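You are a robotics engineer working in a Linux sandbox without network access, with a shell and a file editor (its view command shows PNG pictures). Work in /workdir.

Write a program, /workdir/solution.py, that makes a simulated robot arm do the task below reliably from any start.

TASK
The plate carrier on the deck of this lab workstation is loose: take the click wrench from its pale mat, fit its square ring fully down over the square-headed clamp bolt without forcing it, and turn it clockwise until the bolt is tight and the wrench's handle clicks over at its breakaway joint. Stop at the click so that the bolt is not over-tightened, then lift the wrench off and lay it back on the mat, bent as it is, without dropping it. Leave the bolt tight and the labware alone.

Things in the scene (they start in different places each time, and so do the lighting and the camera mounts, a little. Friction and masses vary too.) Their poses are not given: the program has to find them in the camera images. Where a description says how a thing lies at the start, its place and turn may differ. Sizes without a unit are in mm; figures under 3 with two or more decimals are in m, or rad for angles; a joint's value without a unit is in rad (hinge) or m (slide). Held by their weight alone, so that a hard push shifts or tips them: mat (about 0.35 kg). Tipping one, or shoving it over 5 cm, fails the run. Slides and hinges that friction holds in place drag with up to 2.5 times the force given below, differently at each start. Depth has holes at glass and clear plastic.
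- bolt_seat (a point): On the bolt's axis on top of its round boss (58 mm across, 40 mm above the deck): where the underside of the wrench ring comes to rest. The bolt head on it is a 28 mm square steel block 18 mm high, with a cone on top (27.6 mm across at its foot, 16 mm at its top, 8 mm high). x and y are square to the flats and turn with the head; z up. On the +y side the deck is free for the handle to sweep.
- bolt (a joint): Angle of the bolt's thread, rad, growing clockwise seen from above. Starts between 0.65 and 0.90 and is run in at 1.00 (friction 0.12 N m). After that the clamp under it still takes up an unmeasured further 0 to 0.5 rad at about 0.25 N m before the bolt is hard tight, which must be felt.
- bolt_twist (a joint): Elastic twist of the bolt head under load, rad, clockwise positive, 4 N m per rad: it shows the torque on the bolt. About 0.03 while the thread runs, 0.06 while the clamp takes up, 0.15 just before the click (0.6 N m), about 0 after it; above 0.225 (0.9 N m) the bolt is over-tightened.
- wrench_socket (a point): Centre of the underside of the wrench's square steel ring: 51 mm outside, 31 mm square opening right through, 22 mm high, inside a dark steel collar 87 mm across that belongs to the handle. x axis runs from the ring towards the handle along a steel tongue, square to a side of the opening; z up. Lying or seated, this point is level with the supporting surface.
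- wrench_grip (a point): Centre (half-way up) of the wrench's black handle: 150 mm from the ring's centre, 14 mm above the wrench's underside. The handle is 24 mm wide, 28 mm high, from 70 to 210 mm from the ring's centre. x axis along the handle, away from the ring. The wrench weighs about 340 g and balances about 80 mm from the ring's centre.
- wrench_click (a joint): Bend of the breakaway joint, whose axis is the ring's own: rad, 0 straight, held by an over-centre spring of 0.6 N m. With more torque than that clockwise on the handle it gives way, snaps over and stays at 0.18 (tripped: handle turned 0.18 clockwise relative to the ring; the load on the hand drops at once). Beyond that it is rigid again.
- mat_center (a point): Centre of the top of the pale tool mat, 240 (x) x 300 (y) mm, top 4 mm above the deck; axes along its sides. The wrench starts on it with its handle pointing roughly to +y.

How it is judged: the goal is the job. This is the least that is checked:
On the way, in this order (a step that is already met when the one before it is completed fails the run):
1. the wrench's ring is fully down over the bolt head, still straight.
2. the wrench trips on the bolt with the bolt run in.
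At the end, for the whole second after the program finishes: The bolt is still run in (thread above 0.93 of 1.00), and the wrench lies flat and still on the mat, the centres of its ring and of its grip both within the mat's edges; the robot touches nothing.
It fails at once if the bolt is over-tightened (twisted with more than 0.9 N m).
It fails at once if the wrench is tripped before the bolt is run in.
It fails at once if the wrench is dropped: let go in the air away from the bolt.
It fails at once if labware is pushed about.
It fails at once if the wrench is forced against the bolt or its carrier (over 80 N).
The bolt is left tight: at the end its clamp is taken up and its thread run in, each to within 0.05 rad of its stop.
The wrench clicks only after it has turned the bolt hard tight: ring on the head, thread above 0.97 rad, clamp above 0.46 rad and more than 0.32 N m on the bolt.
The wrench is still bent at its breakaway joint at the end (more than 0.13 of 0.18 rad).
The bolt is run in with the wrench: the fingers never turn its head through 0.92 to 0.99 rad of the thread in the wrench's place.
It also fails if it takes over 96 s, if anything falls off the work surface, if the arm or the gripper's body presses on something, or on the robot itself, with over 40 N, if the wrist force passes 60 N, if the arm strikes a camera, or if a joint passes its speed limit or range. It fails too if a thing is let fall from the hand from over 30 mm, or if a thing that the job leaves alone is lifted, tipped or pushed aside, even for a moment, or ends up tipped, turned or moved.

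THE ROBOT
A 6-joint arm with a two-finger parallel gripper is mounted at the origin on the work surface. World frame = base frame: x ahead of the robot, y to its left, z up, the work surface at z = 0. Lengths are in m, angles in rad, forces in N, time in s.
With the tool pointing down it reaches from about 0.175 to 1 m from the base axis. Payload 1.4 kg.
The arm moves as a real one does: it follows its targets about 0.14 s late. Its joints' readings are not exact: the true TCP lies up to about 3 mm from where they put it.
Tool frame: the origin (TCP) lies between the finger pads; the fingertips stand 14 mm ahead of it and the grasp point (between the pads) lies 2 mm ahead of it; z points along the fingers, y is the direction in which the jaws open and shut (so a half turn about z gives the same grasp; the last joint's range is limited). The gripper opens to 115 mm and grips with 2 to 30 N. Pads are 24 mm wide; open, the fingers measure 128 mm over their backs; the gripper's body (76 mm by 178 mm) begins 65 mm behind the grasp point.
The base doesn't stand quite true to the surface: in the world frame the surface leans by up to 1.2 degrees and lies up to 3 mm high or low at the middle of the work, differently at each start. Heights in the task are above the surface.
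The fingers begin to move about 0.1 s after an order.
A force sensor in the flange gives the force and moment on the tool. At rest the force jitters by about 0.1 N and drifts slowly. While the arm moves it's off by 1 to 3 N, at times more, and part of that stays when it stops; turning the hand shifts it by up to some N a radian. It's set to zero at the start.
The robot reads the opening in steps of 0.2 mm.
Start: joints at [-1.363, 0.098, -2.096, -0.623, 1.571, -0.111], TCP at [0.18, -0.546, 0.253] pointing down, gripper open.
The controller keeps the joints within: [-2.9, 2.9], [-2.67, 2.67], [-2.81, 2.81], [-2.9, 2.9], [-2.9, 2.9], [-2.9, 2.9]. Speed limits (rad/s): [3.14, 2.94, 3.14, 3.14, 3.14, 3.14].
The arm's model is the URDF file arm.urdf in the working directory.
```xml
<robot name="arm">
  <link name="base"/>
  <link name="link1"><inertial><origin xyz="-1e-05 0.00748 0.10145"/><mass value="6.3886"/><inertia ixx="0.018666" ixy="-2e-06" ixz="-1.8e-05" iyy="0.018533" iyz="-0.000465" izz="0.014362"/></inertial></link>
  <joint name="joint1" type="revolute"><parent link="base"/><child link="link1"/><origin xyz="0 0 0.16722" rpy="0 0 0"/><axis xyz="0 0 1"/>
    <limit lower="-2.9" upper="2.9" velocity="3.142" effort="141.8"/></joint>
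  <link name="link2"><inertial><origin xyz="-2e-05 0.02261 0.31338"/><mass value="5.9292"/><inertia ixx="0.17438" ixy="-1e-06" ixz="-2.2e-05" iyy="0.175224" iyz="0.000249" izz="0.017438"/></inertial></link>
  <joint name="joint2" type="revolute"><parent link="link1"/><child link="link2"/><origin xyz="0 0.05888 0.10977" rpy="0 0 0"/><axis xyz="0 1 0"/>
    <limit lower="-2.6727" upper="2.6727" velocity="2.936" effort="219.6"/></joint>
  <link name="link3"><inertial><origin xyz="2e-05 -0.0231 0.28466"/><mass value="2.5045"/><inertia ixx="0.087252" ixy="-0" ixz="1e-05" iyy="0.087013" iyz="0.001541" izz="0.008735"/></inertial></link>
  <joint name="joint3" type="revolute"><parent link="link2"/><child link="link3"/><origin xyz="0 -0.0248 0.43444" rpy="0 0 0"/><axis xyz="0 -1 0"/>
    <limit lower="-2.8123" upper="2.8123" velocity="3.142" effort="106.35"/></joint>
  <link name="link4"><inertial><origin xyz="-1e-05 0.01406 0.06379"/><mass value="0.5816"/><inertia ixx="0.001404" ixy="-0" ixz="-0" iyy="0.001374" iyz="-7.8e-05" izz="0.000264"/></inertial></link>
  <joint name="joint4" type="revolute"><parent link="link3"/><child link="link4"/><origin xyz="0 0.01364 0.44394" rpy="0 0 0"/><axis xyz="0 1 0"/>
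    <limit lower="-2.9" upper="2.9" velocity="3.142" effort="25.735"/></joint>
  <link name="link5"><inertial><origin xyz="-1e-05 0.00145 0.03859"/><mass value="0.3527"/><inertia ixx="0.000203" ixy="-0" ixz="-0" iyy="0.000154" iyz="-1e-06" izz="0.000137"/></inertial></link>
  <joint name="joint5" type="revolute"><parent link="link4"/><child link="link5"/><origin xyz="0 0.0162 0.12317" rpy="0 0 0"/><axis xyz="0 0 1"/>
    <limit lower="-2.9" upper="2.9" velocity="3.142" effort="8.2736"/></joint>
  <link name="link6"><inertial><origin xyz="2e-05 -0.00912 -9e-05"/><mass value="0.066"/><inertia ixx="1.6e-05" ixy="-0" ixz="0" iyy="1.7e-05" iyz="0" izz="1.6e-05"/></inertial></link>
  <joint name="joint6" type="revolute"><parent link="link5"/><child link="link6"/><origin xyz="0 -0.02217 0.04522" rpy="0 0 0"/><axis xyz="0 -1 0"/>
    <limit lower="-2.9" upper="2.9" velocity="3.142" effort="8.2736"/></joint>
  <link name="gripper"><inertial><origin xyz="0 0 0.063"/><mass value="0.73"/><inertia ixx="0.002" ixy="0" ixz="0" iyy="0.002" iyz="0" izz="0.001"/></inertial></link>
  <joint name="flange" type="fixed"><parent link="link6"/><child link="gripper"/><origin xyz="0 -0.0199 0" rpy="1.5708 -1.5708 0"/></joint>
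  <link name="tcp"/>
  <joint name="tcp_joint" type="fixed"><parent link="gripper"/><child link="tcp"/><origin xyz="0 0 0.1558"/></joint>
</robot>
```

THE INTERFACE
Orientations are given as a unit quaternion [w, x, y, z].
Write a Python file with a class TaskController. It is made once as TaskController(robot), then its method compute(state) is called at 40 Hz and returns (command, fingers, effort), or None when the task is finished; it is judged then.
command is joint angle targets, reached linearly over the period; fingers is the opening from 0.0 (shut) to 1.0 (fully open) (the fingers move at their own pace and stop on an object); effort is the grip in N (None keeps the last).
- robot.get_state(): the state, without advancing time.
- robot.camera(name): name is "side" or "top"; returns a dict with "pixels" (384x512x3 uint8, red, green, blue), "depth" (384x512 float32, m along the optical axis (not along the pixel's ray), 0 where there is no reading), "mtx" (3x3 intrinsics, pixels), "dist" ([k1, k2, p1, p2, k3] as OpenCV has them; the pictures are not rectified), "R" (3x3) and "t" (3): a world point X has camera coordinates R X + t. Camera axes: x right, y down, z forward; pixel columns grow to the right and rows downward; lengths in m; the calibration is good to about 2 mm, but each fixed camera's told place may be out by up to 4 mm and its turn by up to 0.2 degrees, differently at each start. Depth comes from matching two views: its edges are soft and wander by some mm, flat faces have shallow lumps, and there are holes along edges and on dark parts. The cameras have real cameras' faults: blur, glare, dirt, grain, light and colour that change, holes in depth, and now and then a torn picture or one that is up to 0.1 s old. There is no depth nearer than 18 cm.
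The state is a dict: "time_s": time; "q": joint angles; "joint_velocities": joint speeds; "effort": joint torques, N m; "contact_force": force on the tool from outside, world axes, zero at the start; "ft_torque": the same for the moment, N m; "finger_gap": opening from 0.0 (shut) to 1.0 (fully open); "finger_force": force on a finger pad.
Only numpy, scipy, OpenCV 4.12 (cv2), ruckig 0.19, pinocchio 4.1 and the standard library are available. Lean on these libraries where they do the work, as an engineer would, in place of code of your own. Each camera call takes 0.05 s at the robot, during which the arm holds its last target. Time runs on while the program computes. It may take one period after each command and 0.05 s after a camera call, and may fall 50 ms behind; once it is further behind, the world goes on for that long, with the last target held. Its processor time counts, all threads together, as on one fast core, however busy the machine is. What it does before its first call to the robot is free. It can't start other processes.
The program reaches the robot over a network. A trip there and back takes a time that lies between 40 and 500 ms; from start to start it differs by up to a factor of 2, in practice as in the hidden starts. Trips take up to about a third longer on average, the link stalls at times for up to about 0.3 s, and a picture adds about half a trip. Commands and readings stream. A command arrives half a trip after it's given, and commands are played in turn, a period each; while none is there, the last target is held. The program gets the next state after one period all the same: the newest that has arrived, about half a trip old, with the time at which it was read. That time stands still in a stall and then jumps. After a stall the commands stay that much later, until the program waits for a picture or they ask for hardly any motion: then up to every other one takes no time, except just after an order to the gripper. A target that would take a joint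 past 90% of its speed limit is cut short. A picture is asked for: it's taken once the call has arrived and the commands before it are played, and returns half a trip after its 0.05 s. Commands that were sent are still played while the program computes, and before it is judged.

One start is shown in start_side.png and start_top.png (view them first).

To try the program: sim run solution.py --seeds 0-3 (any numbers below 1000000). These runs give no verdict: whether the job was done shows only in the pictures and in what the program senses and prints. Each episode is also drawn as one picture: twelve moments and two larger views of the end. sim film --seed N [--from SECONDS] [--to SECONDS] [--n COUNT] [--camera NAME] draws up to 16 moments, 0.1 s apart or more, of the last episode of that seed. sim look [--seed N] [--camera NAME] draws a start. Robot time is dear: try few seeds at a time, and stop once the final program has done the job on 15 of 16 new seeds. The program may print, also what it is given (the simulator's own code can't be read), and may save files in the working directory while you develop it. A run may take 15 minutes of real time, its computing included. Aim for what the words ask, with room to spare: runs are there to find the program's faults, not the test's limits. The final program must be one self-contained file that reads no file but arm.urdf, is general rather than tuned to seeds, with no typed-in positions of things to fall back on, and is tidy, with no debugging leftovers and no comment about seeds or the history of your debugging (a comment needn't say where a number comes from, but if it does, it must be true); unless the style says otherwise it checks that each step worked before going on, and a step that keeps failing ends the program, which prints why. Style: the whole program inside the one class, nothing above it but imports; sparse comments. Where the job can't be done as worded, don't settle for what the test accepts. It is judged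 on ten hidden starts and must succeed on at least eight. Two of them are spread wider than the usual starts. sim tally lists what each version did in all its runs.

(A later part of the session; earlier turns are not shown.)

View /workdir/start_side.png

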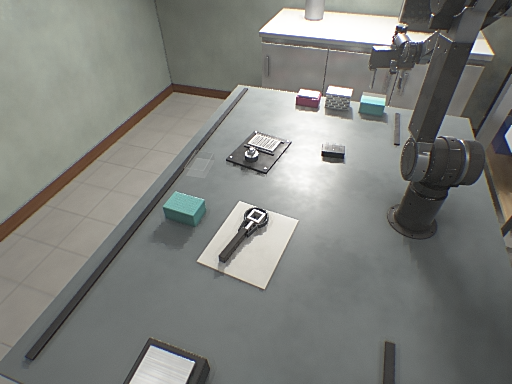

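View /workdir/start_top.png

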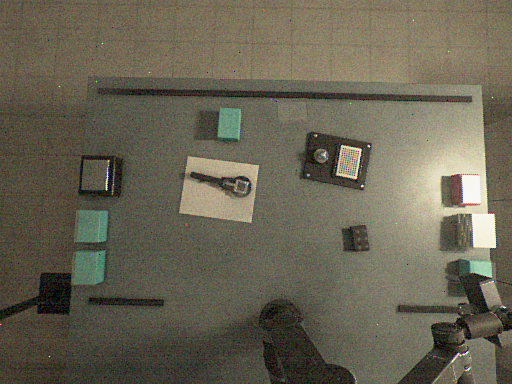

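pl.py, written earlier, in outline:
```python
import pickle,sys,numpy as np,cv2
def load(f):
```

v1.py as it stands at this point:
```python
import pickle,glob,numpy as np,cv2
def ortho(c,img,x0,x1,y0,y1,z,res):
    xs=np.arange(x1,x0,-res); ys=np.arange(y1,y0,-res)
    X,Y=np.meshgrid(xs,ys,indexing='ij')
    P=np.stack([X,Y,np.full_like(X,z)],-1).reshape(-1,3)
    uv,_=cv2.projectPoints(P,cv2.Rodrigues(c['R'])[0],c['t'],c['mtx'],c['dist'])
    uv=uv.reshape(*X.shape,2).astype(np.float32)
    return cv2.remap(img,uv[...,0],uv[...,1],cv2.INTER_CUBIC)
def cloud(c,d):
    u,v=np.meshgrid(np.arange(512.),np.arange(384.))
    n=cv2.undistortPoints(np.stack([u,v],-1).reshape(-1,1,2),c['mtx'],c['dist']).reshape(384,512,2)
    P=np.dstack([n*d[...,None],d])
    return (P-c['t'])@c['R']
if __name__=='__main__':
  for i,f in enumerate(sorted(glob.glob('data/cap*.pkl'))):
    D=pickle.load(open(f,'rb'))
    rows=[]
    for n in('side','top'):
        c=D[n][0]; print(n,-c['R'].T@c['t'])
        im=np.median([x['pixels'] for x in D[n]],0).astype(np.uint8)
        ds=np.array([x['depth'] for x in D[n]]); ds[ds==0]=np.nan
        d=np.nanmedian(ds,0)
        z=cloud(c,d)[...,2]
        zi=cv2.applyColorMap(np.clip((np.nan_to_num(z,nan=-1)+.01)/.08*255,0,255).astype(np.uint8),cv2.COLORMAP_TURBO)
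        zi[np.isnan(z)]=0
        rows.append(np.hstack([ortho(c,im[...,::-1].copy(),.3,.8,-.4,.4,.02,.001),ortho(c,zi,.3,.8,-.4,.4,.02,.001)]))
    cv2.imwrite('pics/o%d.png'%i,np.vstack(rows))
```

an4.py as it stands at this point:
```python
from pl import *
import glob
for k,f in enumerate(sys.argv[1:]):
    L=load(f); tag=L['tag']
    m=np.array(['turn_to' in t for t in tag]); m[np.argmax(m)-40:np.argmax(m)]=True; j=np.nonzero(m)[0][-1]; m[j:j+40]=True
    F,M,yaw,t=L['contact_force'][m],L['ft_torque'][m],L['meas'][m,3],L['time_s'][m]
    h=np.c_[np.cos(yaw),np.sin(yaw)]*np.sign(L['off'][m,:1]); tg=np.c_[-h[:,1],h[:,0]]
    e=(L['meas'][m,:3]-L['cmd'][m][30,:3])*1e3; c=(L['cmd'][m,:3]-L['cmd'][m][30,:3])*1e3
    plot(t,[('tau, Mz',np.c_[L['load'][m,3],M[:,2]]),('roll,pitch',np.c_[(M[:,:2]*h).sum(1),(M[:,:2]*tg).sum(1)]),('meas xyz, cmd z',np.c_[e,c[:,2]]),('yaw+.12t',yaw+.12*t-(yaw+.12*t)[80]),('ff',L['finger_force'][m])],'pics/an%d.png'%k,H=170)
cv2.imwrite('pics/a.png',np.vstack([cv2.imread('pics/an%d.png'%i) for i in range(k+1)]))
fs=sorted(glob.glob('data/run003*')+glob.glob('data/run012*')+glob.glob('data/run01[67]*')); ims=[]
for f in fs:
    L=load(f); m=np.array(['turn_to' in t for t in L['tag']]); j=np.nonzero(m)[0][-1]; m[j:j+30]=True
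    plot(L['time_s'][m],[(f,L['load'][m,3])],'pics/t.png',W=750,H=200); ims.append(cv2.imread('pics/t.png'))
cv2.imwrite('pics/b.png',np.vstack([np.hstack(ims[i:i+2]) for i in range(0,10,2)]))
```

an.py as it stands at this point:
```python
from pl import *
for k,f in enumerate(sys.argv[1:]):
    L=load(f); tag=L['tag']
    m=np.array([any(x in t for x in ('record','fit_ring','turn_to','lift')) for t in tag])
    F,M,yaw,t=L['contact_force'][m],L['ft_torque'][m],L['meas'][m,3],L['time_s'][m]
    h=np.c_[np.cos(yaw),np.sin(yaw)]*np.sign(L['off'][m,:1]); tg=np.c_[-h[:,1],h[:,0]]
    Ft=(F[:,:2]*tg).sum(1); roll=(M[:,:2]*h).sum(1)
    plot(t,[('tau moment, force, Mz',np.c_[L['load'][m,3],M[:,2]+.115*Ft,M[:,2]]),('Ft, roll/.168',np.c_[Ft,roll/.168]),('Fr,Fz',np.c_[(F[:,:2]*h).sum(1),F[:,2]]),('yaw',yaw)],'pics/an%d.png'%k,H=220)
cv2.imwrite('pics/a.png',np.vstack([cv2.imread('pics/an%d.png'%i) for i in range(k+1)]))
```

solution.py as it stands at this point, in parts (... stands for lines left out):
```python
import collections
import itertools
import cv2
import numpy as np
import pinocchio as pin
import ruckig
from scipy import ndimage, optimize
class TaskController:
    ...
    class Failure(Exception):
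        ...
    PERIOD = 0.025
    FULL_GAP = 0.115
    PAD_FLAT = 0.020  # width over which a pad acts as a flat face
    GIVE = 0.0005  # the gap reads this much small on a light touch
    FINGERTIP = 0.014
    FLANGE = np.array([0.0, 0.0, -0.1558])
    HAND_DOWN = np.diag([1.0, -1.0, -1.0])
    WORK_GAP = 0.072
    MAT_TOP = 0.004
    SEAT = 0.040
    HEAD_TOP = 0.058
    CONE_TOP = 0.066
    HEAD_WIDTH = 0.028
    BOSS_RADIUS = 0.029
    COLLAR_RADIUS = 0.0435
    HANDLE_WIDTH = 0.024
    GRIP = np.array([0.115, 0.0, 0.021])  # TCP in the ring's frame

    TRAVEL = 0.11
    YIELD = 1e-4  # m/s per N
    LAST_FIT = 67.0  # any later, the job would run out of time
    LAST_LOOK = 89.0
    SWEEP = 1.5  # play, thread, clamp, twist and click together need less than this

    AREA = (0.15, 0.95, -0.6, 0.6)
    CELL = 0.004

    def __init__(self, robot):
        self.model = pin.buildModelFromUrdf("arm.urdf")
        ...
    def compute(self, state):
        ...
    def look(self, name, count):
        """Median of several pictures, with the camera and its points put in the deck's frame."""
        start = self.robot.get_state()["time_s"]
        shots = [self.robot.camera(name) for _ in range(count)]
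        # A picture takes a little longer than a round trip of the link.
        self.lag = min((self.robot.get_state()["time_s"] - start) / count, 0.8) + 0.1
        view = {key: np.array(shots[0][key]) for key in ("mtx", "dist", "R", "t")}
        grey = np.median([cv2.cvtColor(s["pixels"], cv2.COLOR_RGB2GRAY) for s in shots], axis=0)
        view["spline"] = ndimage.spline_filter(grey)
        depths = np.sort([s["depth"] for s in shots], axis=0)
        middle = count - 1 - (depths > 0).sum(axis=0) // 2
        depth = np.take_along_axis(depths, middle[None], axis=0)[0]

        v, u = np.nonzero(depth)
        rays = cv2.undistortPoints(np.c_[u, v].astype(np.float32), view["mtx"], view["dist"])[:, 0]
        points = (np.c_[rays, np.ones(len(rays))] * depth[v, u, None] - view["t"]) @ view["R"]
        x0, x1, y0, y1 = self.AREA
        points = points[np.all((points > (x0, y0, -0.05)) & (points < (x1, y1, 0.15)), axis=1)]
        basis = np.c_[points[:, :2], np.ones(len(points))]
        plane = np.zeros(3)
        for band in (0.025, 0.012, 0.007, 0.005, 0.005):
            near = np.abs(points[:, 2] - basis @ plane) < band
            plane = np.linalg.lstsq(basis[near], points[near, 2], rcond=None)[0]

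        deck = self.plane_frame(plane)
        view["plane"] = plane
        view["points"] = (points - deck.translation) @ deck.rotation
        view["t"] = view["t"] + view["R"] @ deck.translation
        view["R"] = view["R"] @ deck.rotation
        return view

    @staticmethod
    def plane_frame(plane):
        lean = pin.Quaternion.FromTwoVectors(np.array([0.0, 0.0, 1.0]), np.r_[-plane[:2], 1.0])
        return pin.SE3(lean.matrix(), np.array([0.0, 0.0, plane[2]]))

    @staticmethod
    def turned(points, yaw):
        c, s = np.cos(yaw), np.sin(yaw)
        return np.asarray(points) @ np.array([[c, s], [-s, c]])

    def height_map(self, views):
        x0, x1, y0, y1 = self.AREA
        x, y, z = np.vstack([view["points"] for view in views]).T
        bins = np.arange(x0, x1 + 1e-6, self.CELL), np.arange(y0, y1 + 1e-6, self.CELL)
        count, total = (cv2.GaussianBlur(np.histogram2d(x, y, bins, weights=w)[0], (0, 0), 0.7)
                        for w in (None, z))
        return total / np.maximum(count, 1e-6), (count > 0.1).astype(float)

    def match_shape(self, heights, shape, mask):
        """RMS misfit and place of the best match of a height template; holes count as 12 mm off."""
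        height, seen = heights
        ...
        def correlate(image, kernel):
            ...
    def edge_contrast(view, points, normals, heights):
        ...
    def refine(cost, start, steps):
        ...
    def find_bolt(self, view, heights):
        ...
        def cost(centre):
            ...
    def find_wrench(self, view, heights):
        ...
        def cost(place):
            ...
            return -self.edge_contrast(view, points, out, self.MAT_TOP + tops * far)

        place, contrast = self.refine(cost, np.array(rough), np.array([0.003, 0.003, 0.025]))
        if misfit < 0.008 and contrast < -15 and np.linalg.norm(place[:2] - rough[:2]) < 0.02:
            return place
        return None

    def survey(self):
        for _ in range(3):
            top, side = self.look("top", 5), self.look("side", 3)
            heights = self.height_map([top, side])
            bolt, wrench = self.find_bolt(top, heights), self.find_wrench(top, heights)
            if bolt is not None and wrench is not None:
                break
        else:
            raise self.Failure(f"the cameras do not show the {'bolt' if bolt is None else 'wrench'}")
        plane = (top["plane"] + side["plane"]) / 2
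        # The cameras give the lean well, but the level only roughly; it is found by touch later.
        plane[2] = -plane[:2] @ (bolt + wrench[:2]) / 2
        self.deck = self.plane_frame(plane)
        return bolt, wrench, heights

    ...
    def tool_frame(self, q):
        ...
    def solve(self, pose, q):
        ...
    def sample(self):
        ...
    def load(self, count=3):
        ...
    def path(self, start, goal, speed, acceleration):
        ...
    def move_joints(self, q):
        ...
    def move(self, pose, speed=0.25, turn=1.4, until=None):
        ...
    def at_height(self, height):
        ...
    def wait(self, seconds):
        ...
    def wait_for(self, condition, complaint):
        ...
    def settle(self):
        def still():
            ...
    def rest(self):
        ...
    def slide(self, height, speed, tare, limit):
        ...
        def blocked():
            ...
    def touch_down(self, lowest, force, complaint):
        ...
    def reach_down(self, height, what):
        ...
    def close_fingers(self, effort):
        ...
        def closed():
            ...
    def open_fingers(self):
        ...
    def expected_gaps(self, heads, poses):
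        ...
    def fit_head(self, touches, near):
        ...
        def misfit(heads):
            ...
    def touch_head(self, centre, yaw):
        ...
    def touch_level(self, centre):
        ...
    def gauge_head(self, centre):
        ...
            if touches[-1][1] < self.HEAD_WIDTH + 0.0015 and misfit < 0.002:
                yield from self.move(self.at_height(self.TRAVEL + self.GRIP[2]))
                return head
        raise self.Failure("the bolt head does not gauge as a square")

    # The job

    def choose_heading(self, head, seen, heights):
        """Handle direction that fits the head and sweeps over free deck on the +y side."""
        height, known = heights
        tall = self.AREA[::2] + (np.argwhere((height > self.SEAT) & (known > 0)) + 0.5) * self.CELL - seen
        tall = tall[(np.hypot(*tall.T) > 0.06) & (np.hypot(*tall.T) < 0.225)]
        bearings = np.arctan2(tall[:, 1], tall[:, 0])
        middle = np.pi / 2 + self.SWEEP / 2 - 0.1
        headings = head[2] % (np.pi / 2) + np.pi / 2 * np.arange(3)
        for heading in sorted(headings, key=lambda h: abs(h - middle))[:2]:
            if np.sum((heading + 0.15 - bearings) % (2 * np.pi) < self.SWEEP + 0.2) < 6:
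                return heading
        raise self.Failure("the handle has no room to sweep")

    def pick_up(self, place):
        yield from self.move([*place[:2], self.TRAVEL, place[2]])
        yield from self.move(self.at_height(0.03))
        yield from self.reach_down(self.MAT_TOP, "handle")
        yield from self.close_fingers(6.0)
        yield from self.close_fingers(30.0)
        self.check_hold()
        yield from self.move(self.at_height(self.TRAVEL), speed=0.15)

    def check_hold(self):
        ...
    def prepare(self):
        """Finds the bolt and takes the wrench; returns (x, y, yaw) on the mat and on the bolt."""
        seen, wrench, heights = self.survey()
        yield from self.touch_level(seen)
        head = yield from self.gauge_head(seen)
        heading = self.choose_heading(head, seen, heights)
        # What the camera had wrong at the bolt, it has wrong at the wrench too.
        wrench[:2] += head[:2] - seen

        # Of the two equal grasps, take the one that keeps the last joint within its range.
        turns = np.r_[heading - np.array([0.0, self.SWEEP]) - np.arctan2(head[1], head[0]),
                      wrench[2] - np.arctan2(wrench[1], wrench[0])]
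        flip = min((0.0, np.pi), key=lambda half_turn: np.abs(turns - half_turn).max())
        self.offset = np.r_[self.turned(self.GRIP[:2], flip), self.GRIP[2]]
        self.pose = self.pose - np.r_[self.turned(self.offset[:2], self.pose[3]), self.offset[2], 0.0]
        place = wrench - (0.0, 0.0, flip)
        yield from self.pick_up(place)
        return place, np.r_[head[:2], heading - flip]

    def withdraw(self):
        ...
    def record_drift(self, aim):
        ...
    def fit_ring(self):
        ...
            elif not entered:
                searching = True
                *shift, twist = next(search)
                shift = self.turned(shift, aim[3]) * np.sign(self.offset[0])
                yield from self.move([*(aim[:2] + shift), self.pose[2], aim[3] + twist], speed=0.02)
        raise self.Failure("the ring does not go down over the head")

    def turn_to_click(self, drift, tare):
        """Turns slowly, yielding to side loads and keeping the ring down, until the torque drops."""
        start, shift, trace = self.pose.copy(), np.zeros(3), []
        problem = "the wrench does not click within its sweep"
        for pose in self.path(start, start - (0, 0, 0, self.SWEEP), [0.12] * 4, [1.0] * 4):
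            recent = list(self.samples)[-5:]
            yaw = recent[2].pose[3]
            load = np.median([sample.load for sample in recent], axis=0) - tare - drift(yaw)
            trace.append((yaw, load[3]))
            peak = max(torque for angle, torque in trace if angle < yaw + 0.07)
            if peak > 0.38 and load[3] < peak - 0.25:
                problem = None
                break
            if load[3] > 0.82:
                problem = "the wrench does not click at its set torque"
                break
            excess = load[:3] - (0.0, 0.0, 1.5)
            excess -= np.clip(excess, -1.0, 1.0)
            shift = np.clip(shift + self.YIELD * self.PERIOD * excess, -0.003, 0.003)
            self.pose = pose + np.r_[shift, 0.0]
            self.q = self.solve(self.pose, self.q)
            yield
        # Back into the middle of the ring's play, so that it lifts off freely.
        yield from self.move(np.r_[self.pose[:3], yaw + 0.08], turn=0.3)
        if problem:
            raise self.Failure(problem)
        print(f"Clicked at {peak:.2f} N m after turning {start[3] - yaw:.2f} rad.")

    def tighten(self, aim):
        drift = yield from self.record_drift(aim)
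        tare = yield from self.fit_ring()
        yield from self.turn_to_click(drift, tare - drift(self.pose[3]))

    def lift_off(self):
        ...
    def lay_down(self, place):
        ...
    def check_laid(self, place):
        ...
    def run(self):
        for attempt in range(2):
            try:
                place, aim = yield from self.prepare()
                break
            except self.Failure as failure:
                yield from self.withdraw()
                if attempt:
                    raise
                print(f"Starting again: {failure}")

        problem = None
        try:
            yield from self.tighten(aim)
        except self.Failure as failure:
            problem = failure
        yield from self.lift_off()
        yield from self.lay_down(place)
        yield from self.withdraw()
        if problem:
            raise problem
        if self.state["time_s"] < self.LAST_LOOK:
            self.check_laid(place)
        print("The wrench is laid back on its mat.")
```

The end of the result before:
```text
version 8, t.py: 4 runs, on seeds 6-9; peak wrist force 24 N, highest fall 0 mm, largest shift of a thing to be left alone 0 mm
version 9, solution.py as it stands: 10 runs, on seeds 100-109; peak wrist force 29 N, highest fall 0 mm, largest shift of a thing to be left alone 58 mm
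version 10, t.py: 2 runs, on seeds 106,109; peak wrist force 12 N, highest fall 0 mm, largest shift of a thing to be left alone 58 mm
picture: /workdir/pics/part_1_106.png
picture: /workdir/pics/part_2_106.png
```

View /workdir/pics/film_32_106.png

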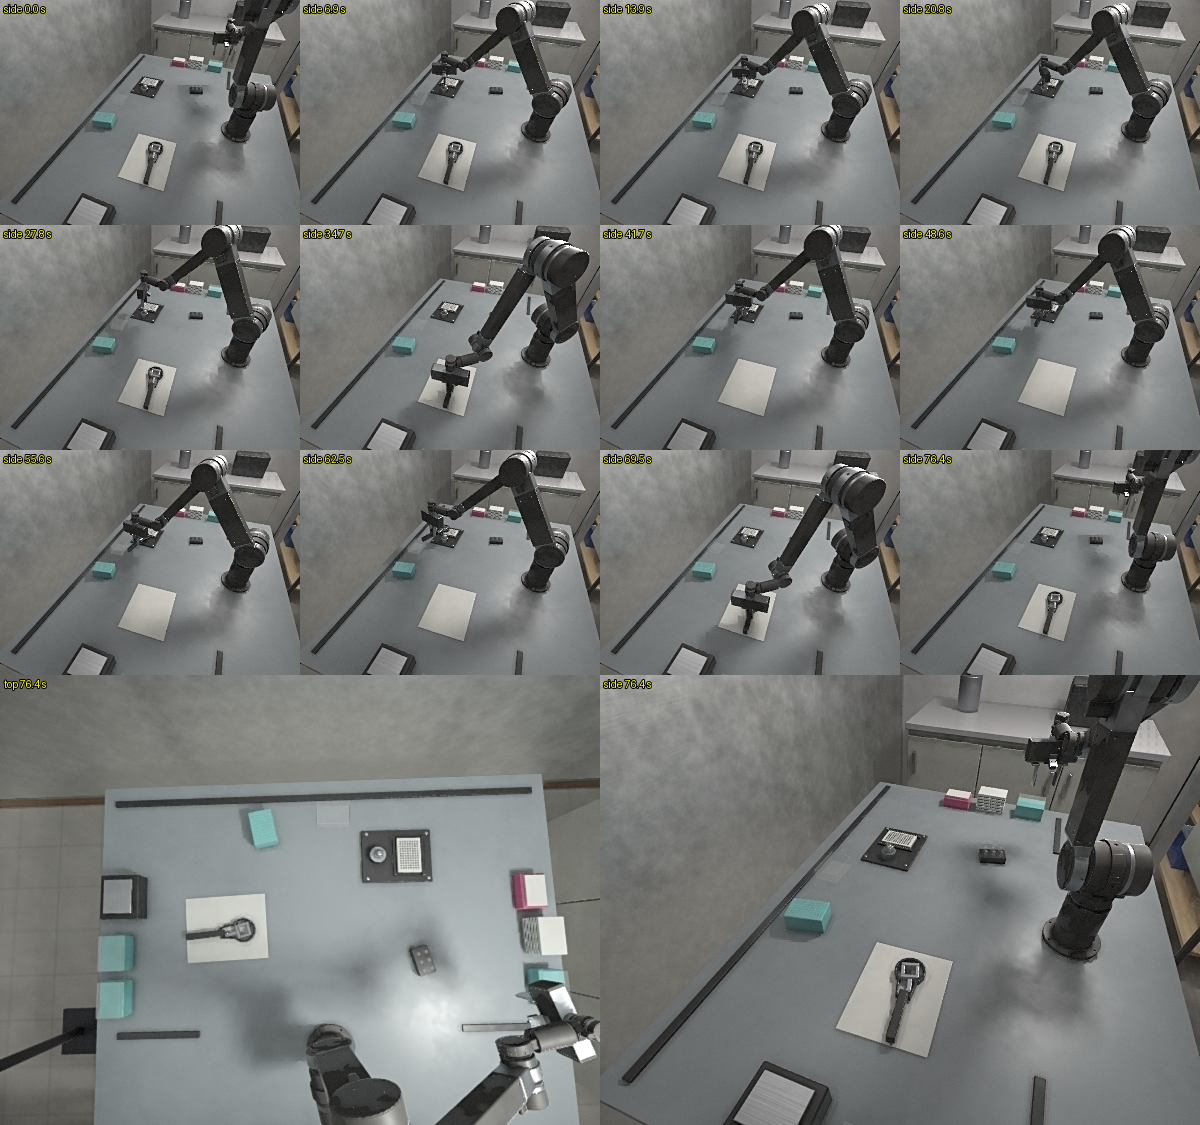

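```bash
cd /workdir; python - <<'E'
s=open('solution.py').read()
def rep(a,b):
    global s
    assert s.count(a)==1,(a,s.count(a)); s=s.replace(a,b)
rep('''        middle = count - 1 - (depths > 0).sum(axis=0) // 2
        depth = np.take_along_axis(depths, middle[None], axis=0)[0]
''','''        readings = (depths > 0).sum(axis=0)
        depth = np.take_along_axis(depths, (count - 1 - readings // 2)[None], axis=0)[0]
        view["holes"] = ndimage.binary_opening(readings < count / 2, np.ones((2, 2)))
''')
rep('''    @staticmethod
    def edge_contrast(view, points, normals, heights):
        """Mean brightness just outside an outline less that just inside it."""
        rvec = cv2.Rodrigues(view["R"])[0]
        sides = np.vstack([np.c_[points + d * normals, heights] for d in (0.0025, -0.0025)])
        pixels = cv2.projectPoints(sides, rvec, view["t"], view["mtx"], view["dist"])[0][:, 0]
        grey = ndimage.map_coordinates(view["spline"], pixels.T[::-1], prefilter=False, mode="nearest")
''','''    @staticmethod
    def project(view, points):
        """Rows and columns of the points in the picture."""
        rvec = cv2.Rodrigues(view["R"])[0]
        return cv2.projectPoints(points, rvec, view["t"], view["mtx"], view["dist"])[0][:, 0].T[::-1]

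    def edge_contrast(self, view, points, normals, heights):
        """Mean brightness just outside an outline less that just inside it."""
        sides = np.vstack([np.c_[points + d * normals, heights] for d in (0.0025, -0.0025)])
        grey = ndimage.map_coordinates(view["spline"], self.project(view, sides), prefilter=False, mode="nearest")
''')
rep('''    def survey(self):''','''    def find_obstacles(self, view, heights):
        """Places where something may reach the seated handle; clear plastic shows only as holes."""
        height, seen = heights
        cells = self.AREA[::2] + (np.indices(height.shape).reshape(2, -1).T + 0.5) * self.CELL
        pixels = self.project(view, np.c_[cells, np.full(len(cells), self.SEAT)])
        clear_plastic = ndimage.map_coordinates(view["holes"], pixels, order=0)
        tall = ndimage.binary_opening(height * seen > self.SEAT - 0.004, np.ones((2, 2)))
        return cells[clear_plastic | tall.ravel()]

    def survey(self):''')
rep("return bolt, wrench, heights","return bolt, wrench, self.find_obstacles(top, heights)")
a=s.index("    def choose_heading"); b=s.index("    def pick_up")
s=s[:a]+'''    def choose_heading(self, head_yaw, obstacles):
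        """Handle direction that fits the head and has the most room to sweep, and that room."""
        obstacles = obstacles[np.hypot(*obstacles.T) > 0.06]

        def room(heading):
            for turn in np.arange(-0.1, self.SWEEP, 0.02):
                along, across = self.turned(obstacles, turn - heading).T
                if np.any(np.hypot(along - np.clip(along, 0.07, 0.21), across) < self.HANDLE_CLEARANCE):
                    return turn
            return self.SWEEP

        # With equal room, the sweep that is best centred on the +y side wins.
        headings = [h for h in head_yaw % (np.pi / 2) + np.pi / 2 * np.arange(3) if 1.0 < h < 4.15]
        heading = max(headings, key=lambda h: (room(h), -abs(h - (np.pi + self.SWEEP) / 2)))
        if room(heading) < 0.5:
            raise self.Failure("the handle has no room to sweep")
        return heading, room(heading)

'''+s[b:]
rep("seen, wrench, heights = self.survey()","seen, wrench, obstacles = self.survey()")
rep("heading = self.choose_heading(head, seen, heights)","heading, room = self.choose_heading(head[2], obstacles - seen)")
rep("return place, np.r_[head[:2], heading - flip]","return place, np.r_[head[:2], heading - flip], room")
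rep('''"""Finds the bolt and takes the wrench; returns (x, y, yaw) on the mat and on the bolt."""''','''"""Gauges the bolt and takes the wrench; returns its (x, y, yaw) on mat and bolt, and room to turn."""''')
rep("place, aim = yield","place, aim, room = yield")
rep("self.tighten(aim)","self.tighten(aim, room)")
rep("def tighten(self, aim)","def tighten(self, aim, room)")
rep("self.turn_to_click(drift, tare","self.turn_to_click(room, drift, tare")
rep("def turn_to_click(self, drift","def turn_to_click(self, room, drift")
rep("start - (0, 0, 0, self.SWEEP)","start - (0, 0, 0, room)")
rep("within its sweep","within the room it has")
rep("    TRAVEL = 0.11\n","    TRAVEL = 0.11\n    HANDLE_CLEARANCE = 0.03  # from its centre line\n")
rep("SWEEP = 1.5","SWEEP = 1.4")
rep("peak - 0.25","peak - 0.3")
open('solution.py','w').write(s)
E
cat > ob.py <<'E'
from pl import *
import glob
from solution import TaskController as T
class R:
    def __init__(s,D): s.D=D; s.i={'top':0,'side':0}
    def get_state(s): return {'time_s':0}
    def camera(s,n): s.i[n]+=1; return s.D[n][s.i[n]-1]
ims=[]
for f in sorted(glob.glob('data/run003*')+glob.glob('data/run012*')+glob.glob('data/run01[67]*')+glob.glob('data/cap[13]*')):
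    D=pickle.load(open(f,'rb')); c=T(R(D)); b,w,O=c.survey()
    from v1 import ortho
    im=ortho(D['top'][0],D['top'][0]['pixels'][...,::-1].copy(),.15,.95,-.5,.4,.04,.002)
    px=lambda p:(int((.4-p[1])/.002),int((.95-p[0])/.002))
    for o in O: cv2.circle(im,px(o),0,(0,0,255))
    cv2.circle(im,px(b),105,(0,255,0))
    print(f,b.round(2),[tuple(np.round(c.choose_heading(h,O-b),2).tolist()) for h in (1.3,1.5,1.7,1.9,2.1,2.3,2.5)])
    ims.append(im[:400,:450])
cv2.imwrite('pics/a.png',np.vstack([np.hstack(ims[i:i+4]) for i in range(0,12,4)]))
E
python ob.py
```

View /workdir/pics/a.png

```text
data/cap1_902.pkl [ 0.6  -0.16] [(2.87, 1.4), (3.07, 1.4), (3.27, 1.4), (3.47, 1.4), (3.67, 1.4), (2.3, 1.4), (2.5, 1.4)]
data/cap3_904.pkl [ 0.46 -0.04] [(2.87, 1.4), (1.5, 1.4), (1.7, 1.4), (1.9, 1.4), (2.1, 1.4), (2.3, 1.4), (2.5, 1.4)]
data/run003_5592.pkl [ 0.56 -0.09] [(2.87, 1.4), (3.07, 1.4), (3.27, 1.4), (3.47, 1.4), (2.1, 1.4), (2.3, 1.4), (2.5, 1.4)]
data/run003_5593.pkl [ 0.59 -0.16] [(2.87, 1.4), (3.07, 1.4), (3.27, 1.4), (3.47, 1.4), (2.1, 1.4), (2.3, 1.4), (2.5, 1.4)]
data/run003_5594.pkl [0.54 0.01] [(2.87, 1.4), (3.07, 1.4), (1.7, 1.4), (1.9, 1.4), (2.1, 1.4), (2.3, 1.4), (2.5, 1.4)]
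data/run003_5596.pkl [ 0.6  -0.07] [(2.87, 1.4), (3.07, 1.4), (3.27, 1.4), (3.47, 1.4), (2.1, 1.4), (2.3, 1.4), (2.5, 1.4)]
data/run012_13929.pkl [ 0.48 -0.05] [(2.87, 1.4), (1.5, 1.4), (1.7, 1.4), (1.9, 1.4), (2.1, 1.4), (2.3, 1.4), (2.5, 1.4)]
data/run012_13930.pkl [ 0.52 -0.02] [(2.87, 1.4), (3.07, 1.4), (1.7, 1.4), (1.9, 1.4), (2.1, 1.4), (2.3, 1.4), (2.5, 1.4)]
data/run012_13931.pkl [ 0.53 -0.14] [(2.87, 1.4), (1.5, 1.4), (1.7, 1.4), (1.9, 1.4), (2.1, 1.4), (2.3, 1.4), (2.5, 1.4)]
data/run012_13932.pkl [ 0.68 -0.14] [(2.87, 1.4), (3.07, 1.4), (3.27, 1.4), (3.47, 1.4), (3.67, 1.4), (3.87, 1.4), (4.07, 1.4)]
data/run016_29526.pkl [ 0.69 -0.2 ] [(2.87, 1.4), (3.07, 1.4), (3.27, 1.4), (3.47, 1.4), (3.67, 1.4), (3.87, 1.4), (4.07, 1.4)]
data/run017_29536.pkl [ 0.67 -0.16] [(2.87, 1.4), (3.07, 1.4), (3.27, 1.4), (3.47, 1.4), (3.67, 1.4), (3.87, 1.4), (4.07, 1.4)]
```

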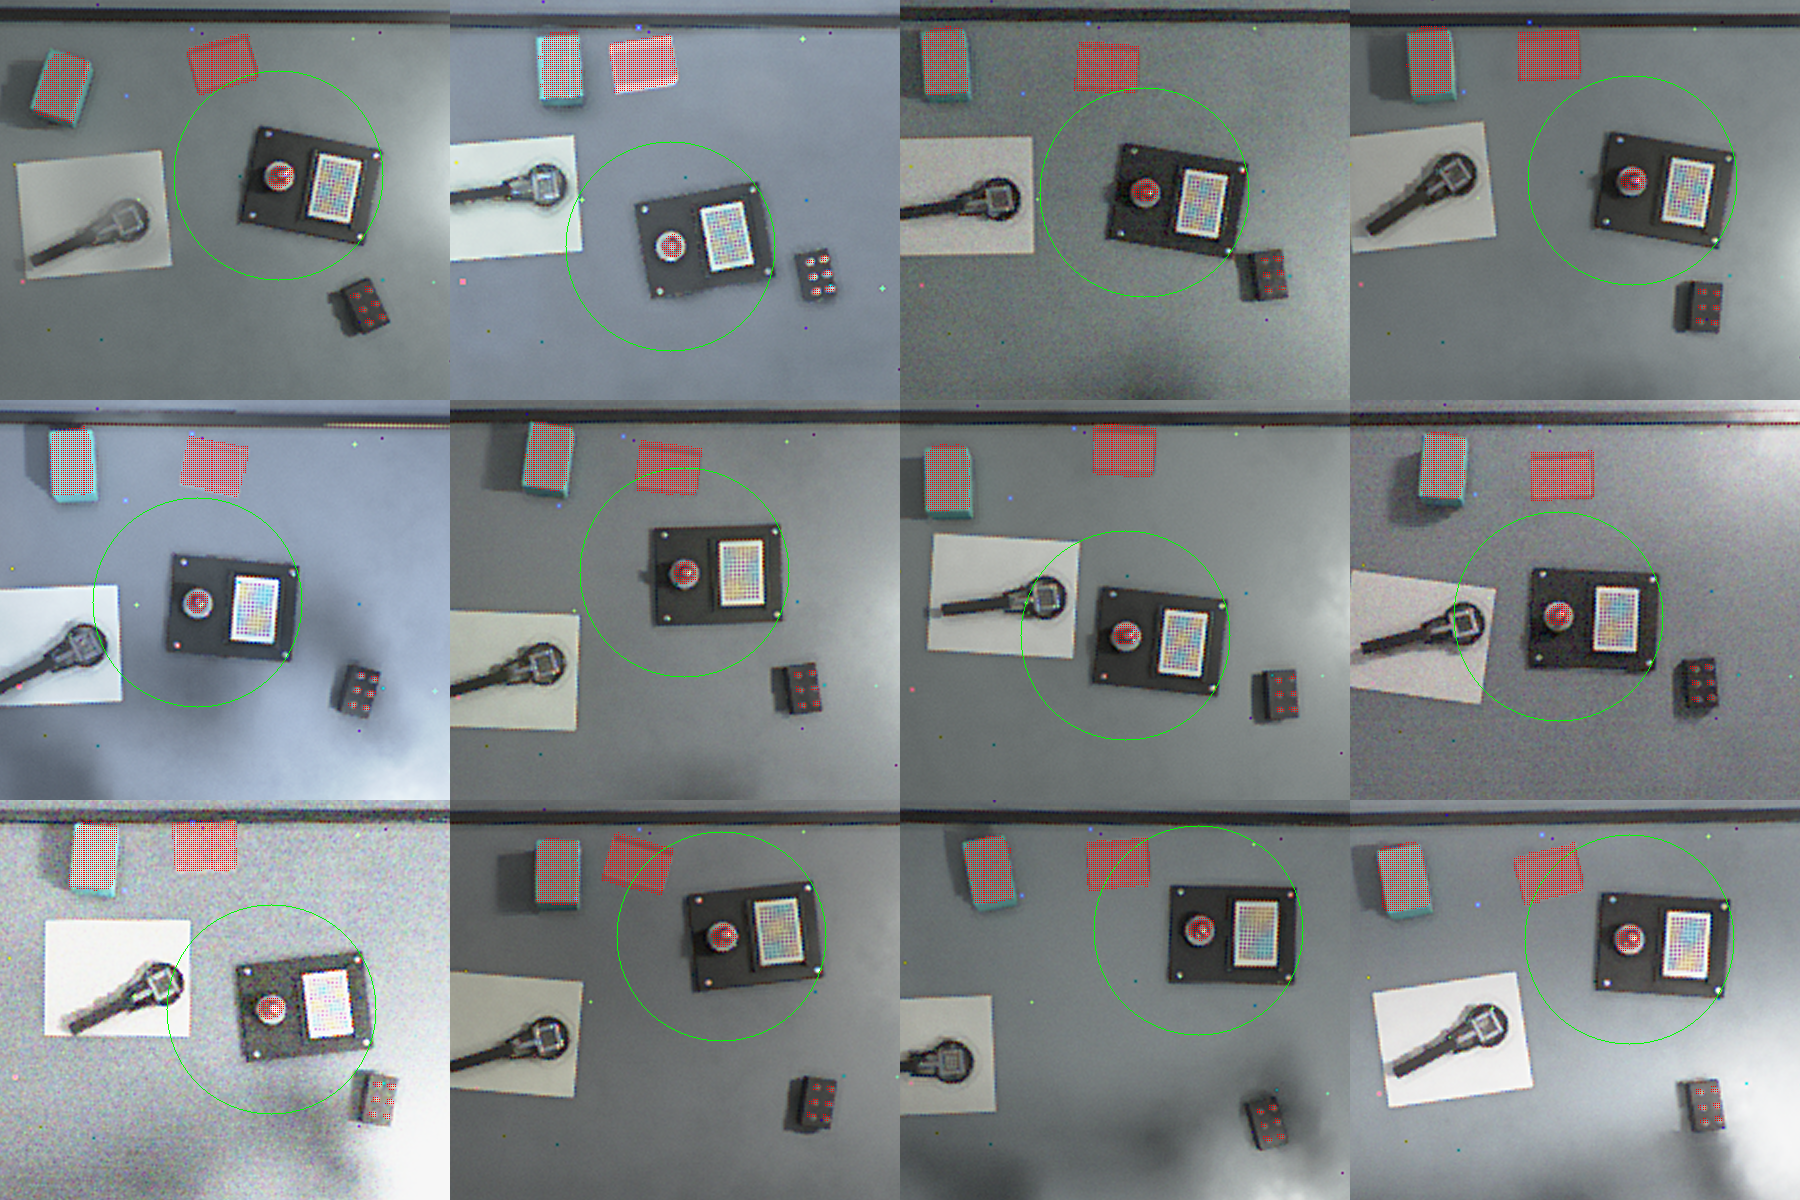

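```bash
cd /workdir; sed -i 's/        grey = ndimage.map_coordinates(view\["spline"\], self.project(view, sides), prefilter=False, mode="nearest")/        pixels = self.project(view, sides)\n        grey = ndimage.map_coordinates(view["spline"], pixels, prefilter=False, mode="nearest")/' solution.py; sim run solution.py --seeds 104,106,109; sim tally | tail -1
```

```text
seed 104: ran (75.08 s, 0.97 s of it while the program computed)
  peaks (forces smoothed over 0.04 s; joint_speed as a share of its limit): {'wrist_N': 11.87, 'joint_speed': 0.61}
  printed:
    Clicked at 0.59 N m after turning 0.70 rad.
    The wrench is laid back on its mat.
seed 106: ran (77.88 s, 0.94 s of it while the program computed)
  peaks (forces smoothed over 0.04 s; joint_speed as a share of its limit): {'wrist_N': 11.7, 'joint_speed': 0.45}
  printed:
    Clicked at 0.69 N m after turning 0.61 rad.
    The wrench is laid back on its mat.
seed 109: ran (68.54 s, 0.88 s of it while the program computed)
  peaks (forces smoothed over 0.04 s; joint_speed as a share of its limit): {'wrist_N': 10.66, 'joint_speed': 0.52}
  printed:
    Clicked at 0.62 N m after turning 0.59 rad.
    The wrench is laid back on its mat.
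seed 104 drawn, picture: /workdir/pics/film_36_104.png
seed 106 drawn, picture: /workdir/pics/film_36_106.png
seed 109 drawn, picture: /workdir/pics/film_36_109.png
3 run
version 11, solution.py as it stands: 3 runs, on seeds 104,106,109; peak wrist force 12 N, highest fall 0 mm, largest shift of a thing to be left alone 0 mm
```

```bash
cd /workdir; sim run solution.py --seeds 200-207 | grep -v -e drawn -e printed; sim tally | tail -1
```

```text
seed 200: ran (72.98 s, 0.92 s of it while the program computed)
  peaks (forces smoothed over 0.04 s; joint_speed as a share of its limit): {'wrist_N': 15.3, 'joint_speed': 0.44}
    Clicked at 0.57 N m after turning 0.83 rad.
    The wrench is laid back on its mat.
seed 201: ran (77.6 s, 1.0 s of it while the program computed)
  peaks (forces smoothed over 0.04 s; joint_speed as a share of its limit): {'wrist_N': 12.48, 'joint_speed': 0.57}
    Clicked at 0.65 N m after turning 0.71 rad.
    The wrench is laid back on its mat.
seed 202: ran (82.46 s, 0.96 s of it while the program computed)
  peaks (forces smoothed over 0.04 s; joint_speed as a share of its limit): {'wrist_N': 24.67, 'joint_speed': 0.43}
    Clicked at 0.70 N m after turning 0.83 rad.
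    The wrench is laid back on its mat.
seed 203: ran (75.08 s, 0.95 s of it while the program computed)
  peaks (forces smoothed over 0.04 s; joint_speed as a share of its limit): {'wrist_N': 13.39, 'joint_speed': 0.64}
    Clicked at 0.58 N m after turning 0.91 rad.
    The wrench is laid back on its mat.
seed 204: ran (69.62 s, 0.96 s of it while the program computed)
  peaks (forces smoothed over 0.04 s; joint_speed as a share of its limit): {'wrist_N': 12.84, 'joint_speed': 0.6}
    Clicked at 0.62 N m after turning 0.76 rad.
    The wrench is laid back on its mat.
seed 205: ran (79.59 s, 0.97 s of it while the program computed)
  peaks (forces smoothed over 0.04 s; joint_speed as a share of its limit): {'wrist_N': 15.29, 'joint_speed': 0.42}
    Clicked at 0.65 N m after turning 0.73 rad.
    The wrench is laid back on its mat.
seed 206: ran (75.92 s, 1.04 s of it while the program computed)
  peaks (forces smoothed over 0.04 s; joint_speed as a share of its limit): {'wrist_N': 15.41, 'joint_speed': 0.65}
    Clicked at 0.67 N m after turning 0.70 rad.
    The wrench is laid back on its mat.
seed 207: ran (79.3 s, 0.97 s of it while the program computed)
  peaks (forces smoothed over 0.04 s; joint_speed as a share of its limit): {'wrist_N': 18.09, 'joint_speed': 0.69}
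    Clicked at 0.64 N m after turning 1.04 rad.
    The wrench is laid back on its mat.
8 run
version 11, solution.py as it stands: 11 runs, on seeds 104,106,109,200-207; peak wrist force 25 N, highest fall 0 mm, largest shift of a thing to be left alone 0 mm
```

```bash
cd /workdir; sim run solution.py --seeds 208-215 | grep -v -e drawn -e printed; sim tally | tail -1; python - <<'E'
import cv2,glob,numpy as np
T=[]
for s in range(200,216):
    im=cv2.imread(sorted(glob.glob('pics/film_*_%d.png'%s))[-1])
    T.append(cv2.resize(im[770:1010,150:510],None,fx=1.3,fy=1.3,interpolation=cv2.INTER_CUBIC))
cv2.imwrite('pics/a.png',np.vstack([np.hstack(T[i:i+4]) for i in range(0,16,4)]))
E
```

View /workdir/pics/a.png

```text
seed 208: ran (73.96 s, 0.92 s of it while the program computed)
  peaks (forces smoothed over 0.04 s; joint_speed as a share of its limit): {'wrist_N': 14.64, 'joint_speed': 0.44}
    Clicked at 0.54 N m after turning 0.84 rad.
    The wrench is laid back on its mat.
seed 209: ran (73.29 s, 0.96 s of it while the program computed)
  peaks (forces smoothed over 0.04 s; joint_speed as a share of its limit): {'wrist_N': 15.53, 'joint_speed': 0.58}
    Clicked at 0.68 N m after turning 0.59 rad.
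    The wrench is laid back on its mat.
seed 210: ran (76.21 s, 0.94 s of it while the program computed)
  peaks (forces smoothed over 0.04 s; joint_speed as a share of its limit): {'wrist_N': 13.98, 'joint_speed': 0.66}
    Clicked at 0.64 N m after turning 0.46 rad.
    The wrench is laid back on its mat.
seed 211: ran (75.98 s, 0.97 s of it while the program computed)
  peaks (forces smoothed over 0.04 s; joint_speed as a share of its limit): {'wrist_N': 21.56, 'joint_speed': 0.44}
    Clicked at 0.67 N m after turning 0.65 rad.
    The wrench is laid back on its mat.
seed 212: ran (78.35 s, 0.98 s of it while the program computed)
  peaks (forces smoothed over 0.04 s; joint_speed as a share of its limit): {'wrist_N': 21.29, 'joint_speed': 0.72}
    Clicked at 0.62 N m after turning 0.97 rad.
    The wrench is laid back on its mat.
seed 213: ran (74.01 s, 0.97 s of it while the program computed)
  peaks (forces smoothed over 0.04 s; joint_speed as a share of its limit): {'wrist_N': 13.21, 'joint_speed': 0.62}
    Clicked at 0.62 N m after turning 0.79 rad.
    The wrench is laid back on its mat.
seed 214: ran (71.36 s, 0.99 s of it while the program computed)
  peaks (forces smoothed over 0.04 s; joint_speed as a share of its limit): {'wrist_N': 18.13, 'joint_speed': 0.43}
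    Clicked at 0.61 N m after turning 0.79 rad.
    The wrench is laid back on its mat.
seed 215: ran (76.03 s, 0.97 s of it while the program computed)
  peaks (forces smoothed over 0.04 s; joint_speed as a share of its limit): {'wrist_N': 15.0, 'joint_speed': 0.63}
    Clicked at 0.58 N m after turning 0.79 rad.
    The wrench is laid back on its mat.
8 run
version 11, solution.py as it stands: 19 runs, on seeds 104,106,109,200-215; peak wrist force 25 N, highest fall 0 mm, largest shift of a thing to be left alone 0 mm
```

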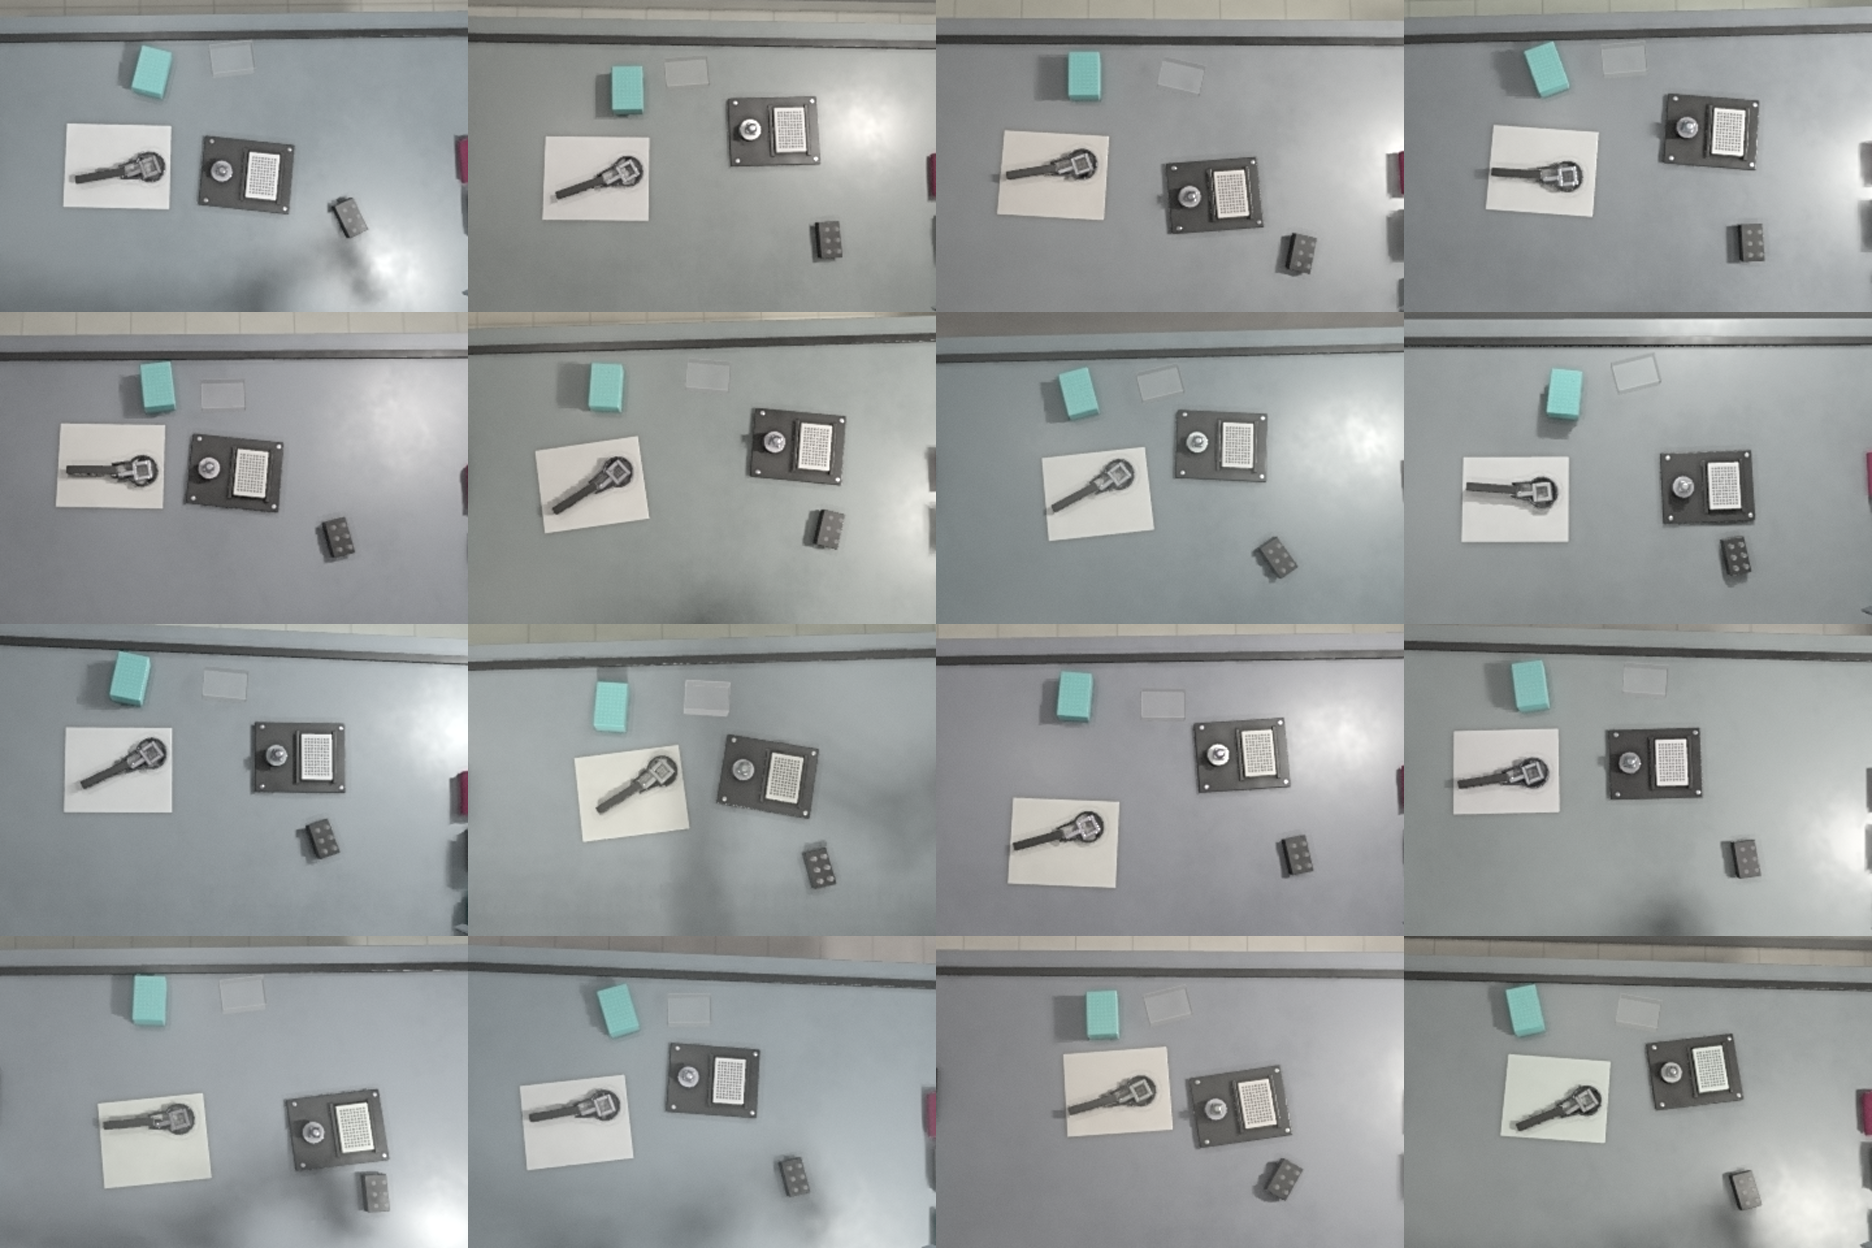

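```bash
cd /workdir; ls *.py | grep -v '^solution.py$' | xargs rm; rm -rf data __pycache__; grep -n -e 'print(' -e '# ' solution.py; wc -l solution.py; ls; sim tally | tail -1
```

```text
25:    PAD_FLAT = 0.020  # width over which a pad acts as a flat face
26:    GIVE = 0.0005  # the gap reads this much small on a light touch
40:    GRIP = np.array([0.115, 0.0, 0.021])  # TCP in the ring's frame
43:    HANDLE_CLEARANCE = 0.03  # from its centre line
44:    YIELD = 1e-4  # m/s per N
45:    LAST_FIT = 67.0  # any later, the job would run out of time
47:    SWEEP = 1.4  # play, thread, clamp, twist and click together need less than this
80:            print(f"Stopped at {state['time_s']:.1f} s: {failure}")
84:    # Vision
90:        # A picture takes a little longer than a round trip of the link.
214:            # The silhouette follows the top edge on the far side and the foot on the near side.
242:        # The cameras give the lean well, but the level only roughly; it is found by touch later.
247:    # Motion
273:        # The sideways force is read from the moment, which is far quieter than the force reading.
378:    # Feeling the bolt head, which is too small in the pictures to show how it is turned
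391:            # A corner beyond the pad's width leaves the pad's edge to meet a flat.
456:    # The job
469:        # With equal room, the sweep that is best centred on the +y side wins.
496:        # What the camera had wrong at the bolt, it has wrong at the wrench too.
499:        # Of the two equal grasps, take the one that keeps the last joint within its range.
541:        rise = 0.0  # how far the catches have tilted the ring up in the grip
564:                # The cone or a flat pushes the ring towards the middle; the higher up, the further it is off.
597:        # Back into the middle of the ring's play, so that it lifts off freely.
601:        print(f"Clicked at {peak:.2f} N m after turning {start[3] - yaw:.2f} rad.")
643:                print(f"Starting again: {failure}")
657:        print("The wrench is laid back on its mat.")
657 solution.py
arm.urdf
pics
solution.py
start_side.png
start_top.png
version 11, solution.py as it stands: 19 runs, on seeds 104,106,109,200-215; peak wrist force 25 N, highest fall 0 mm, largest shift of a thing to be left alone 0 mm
```

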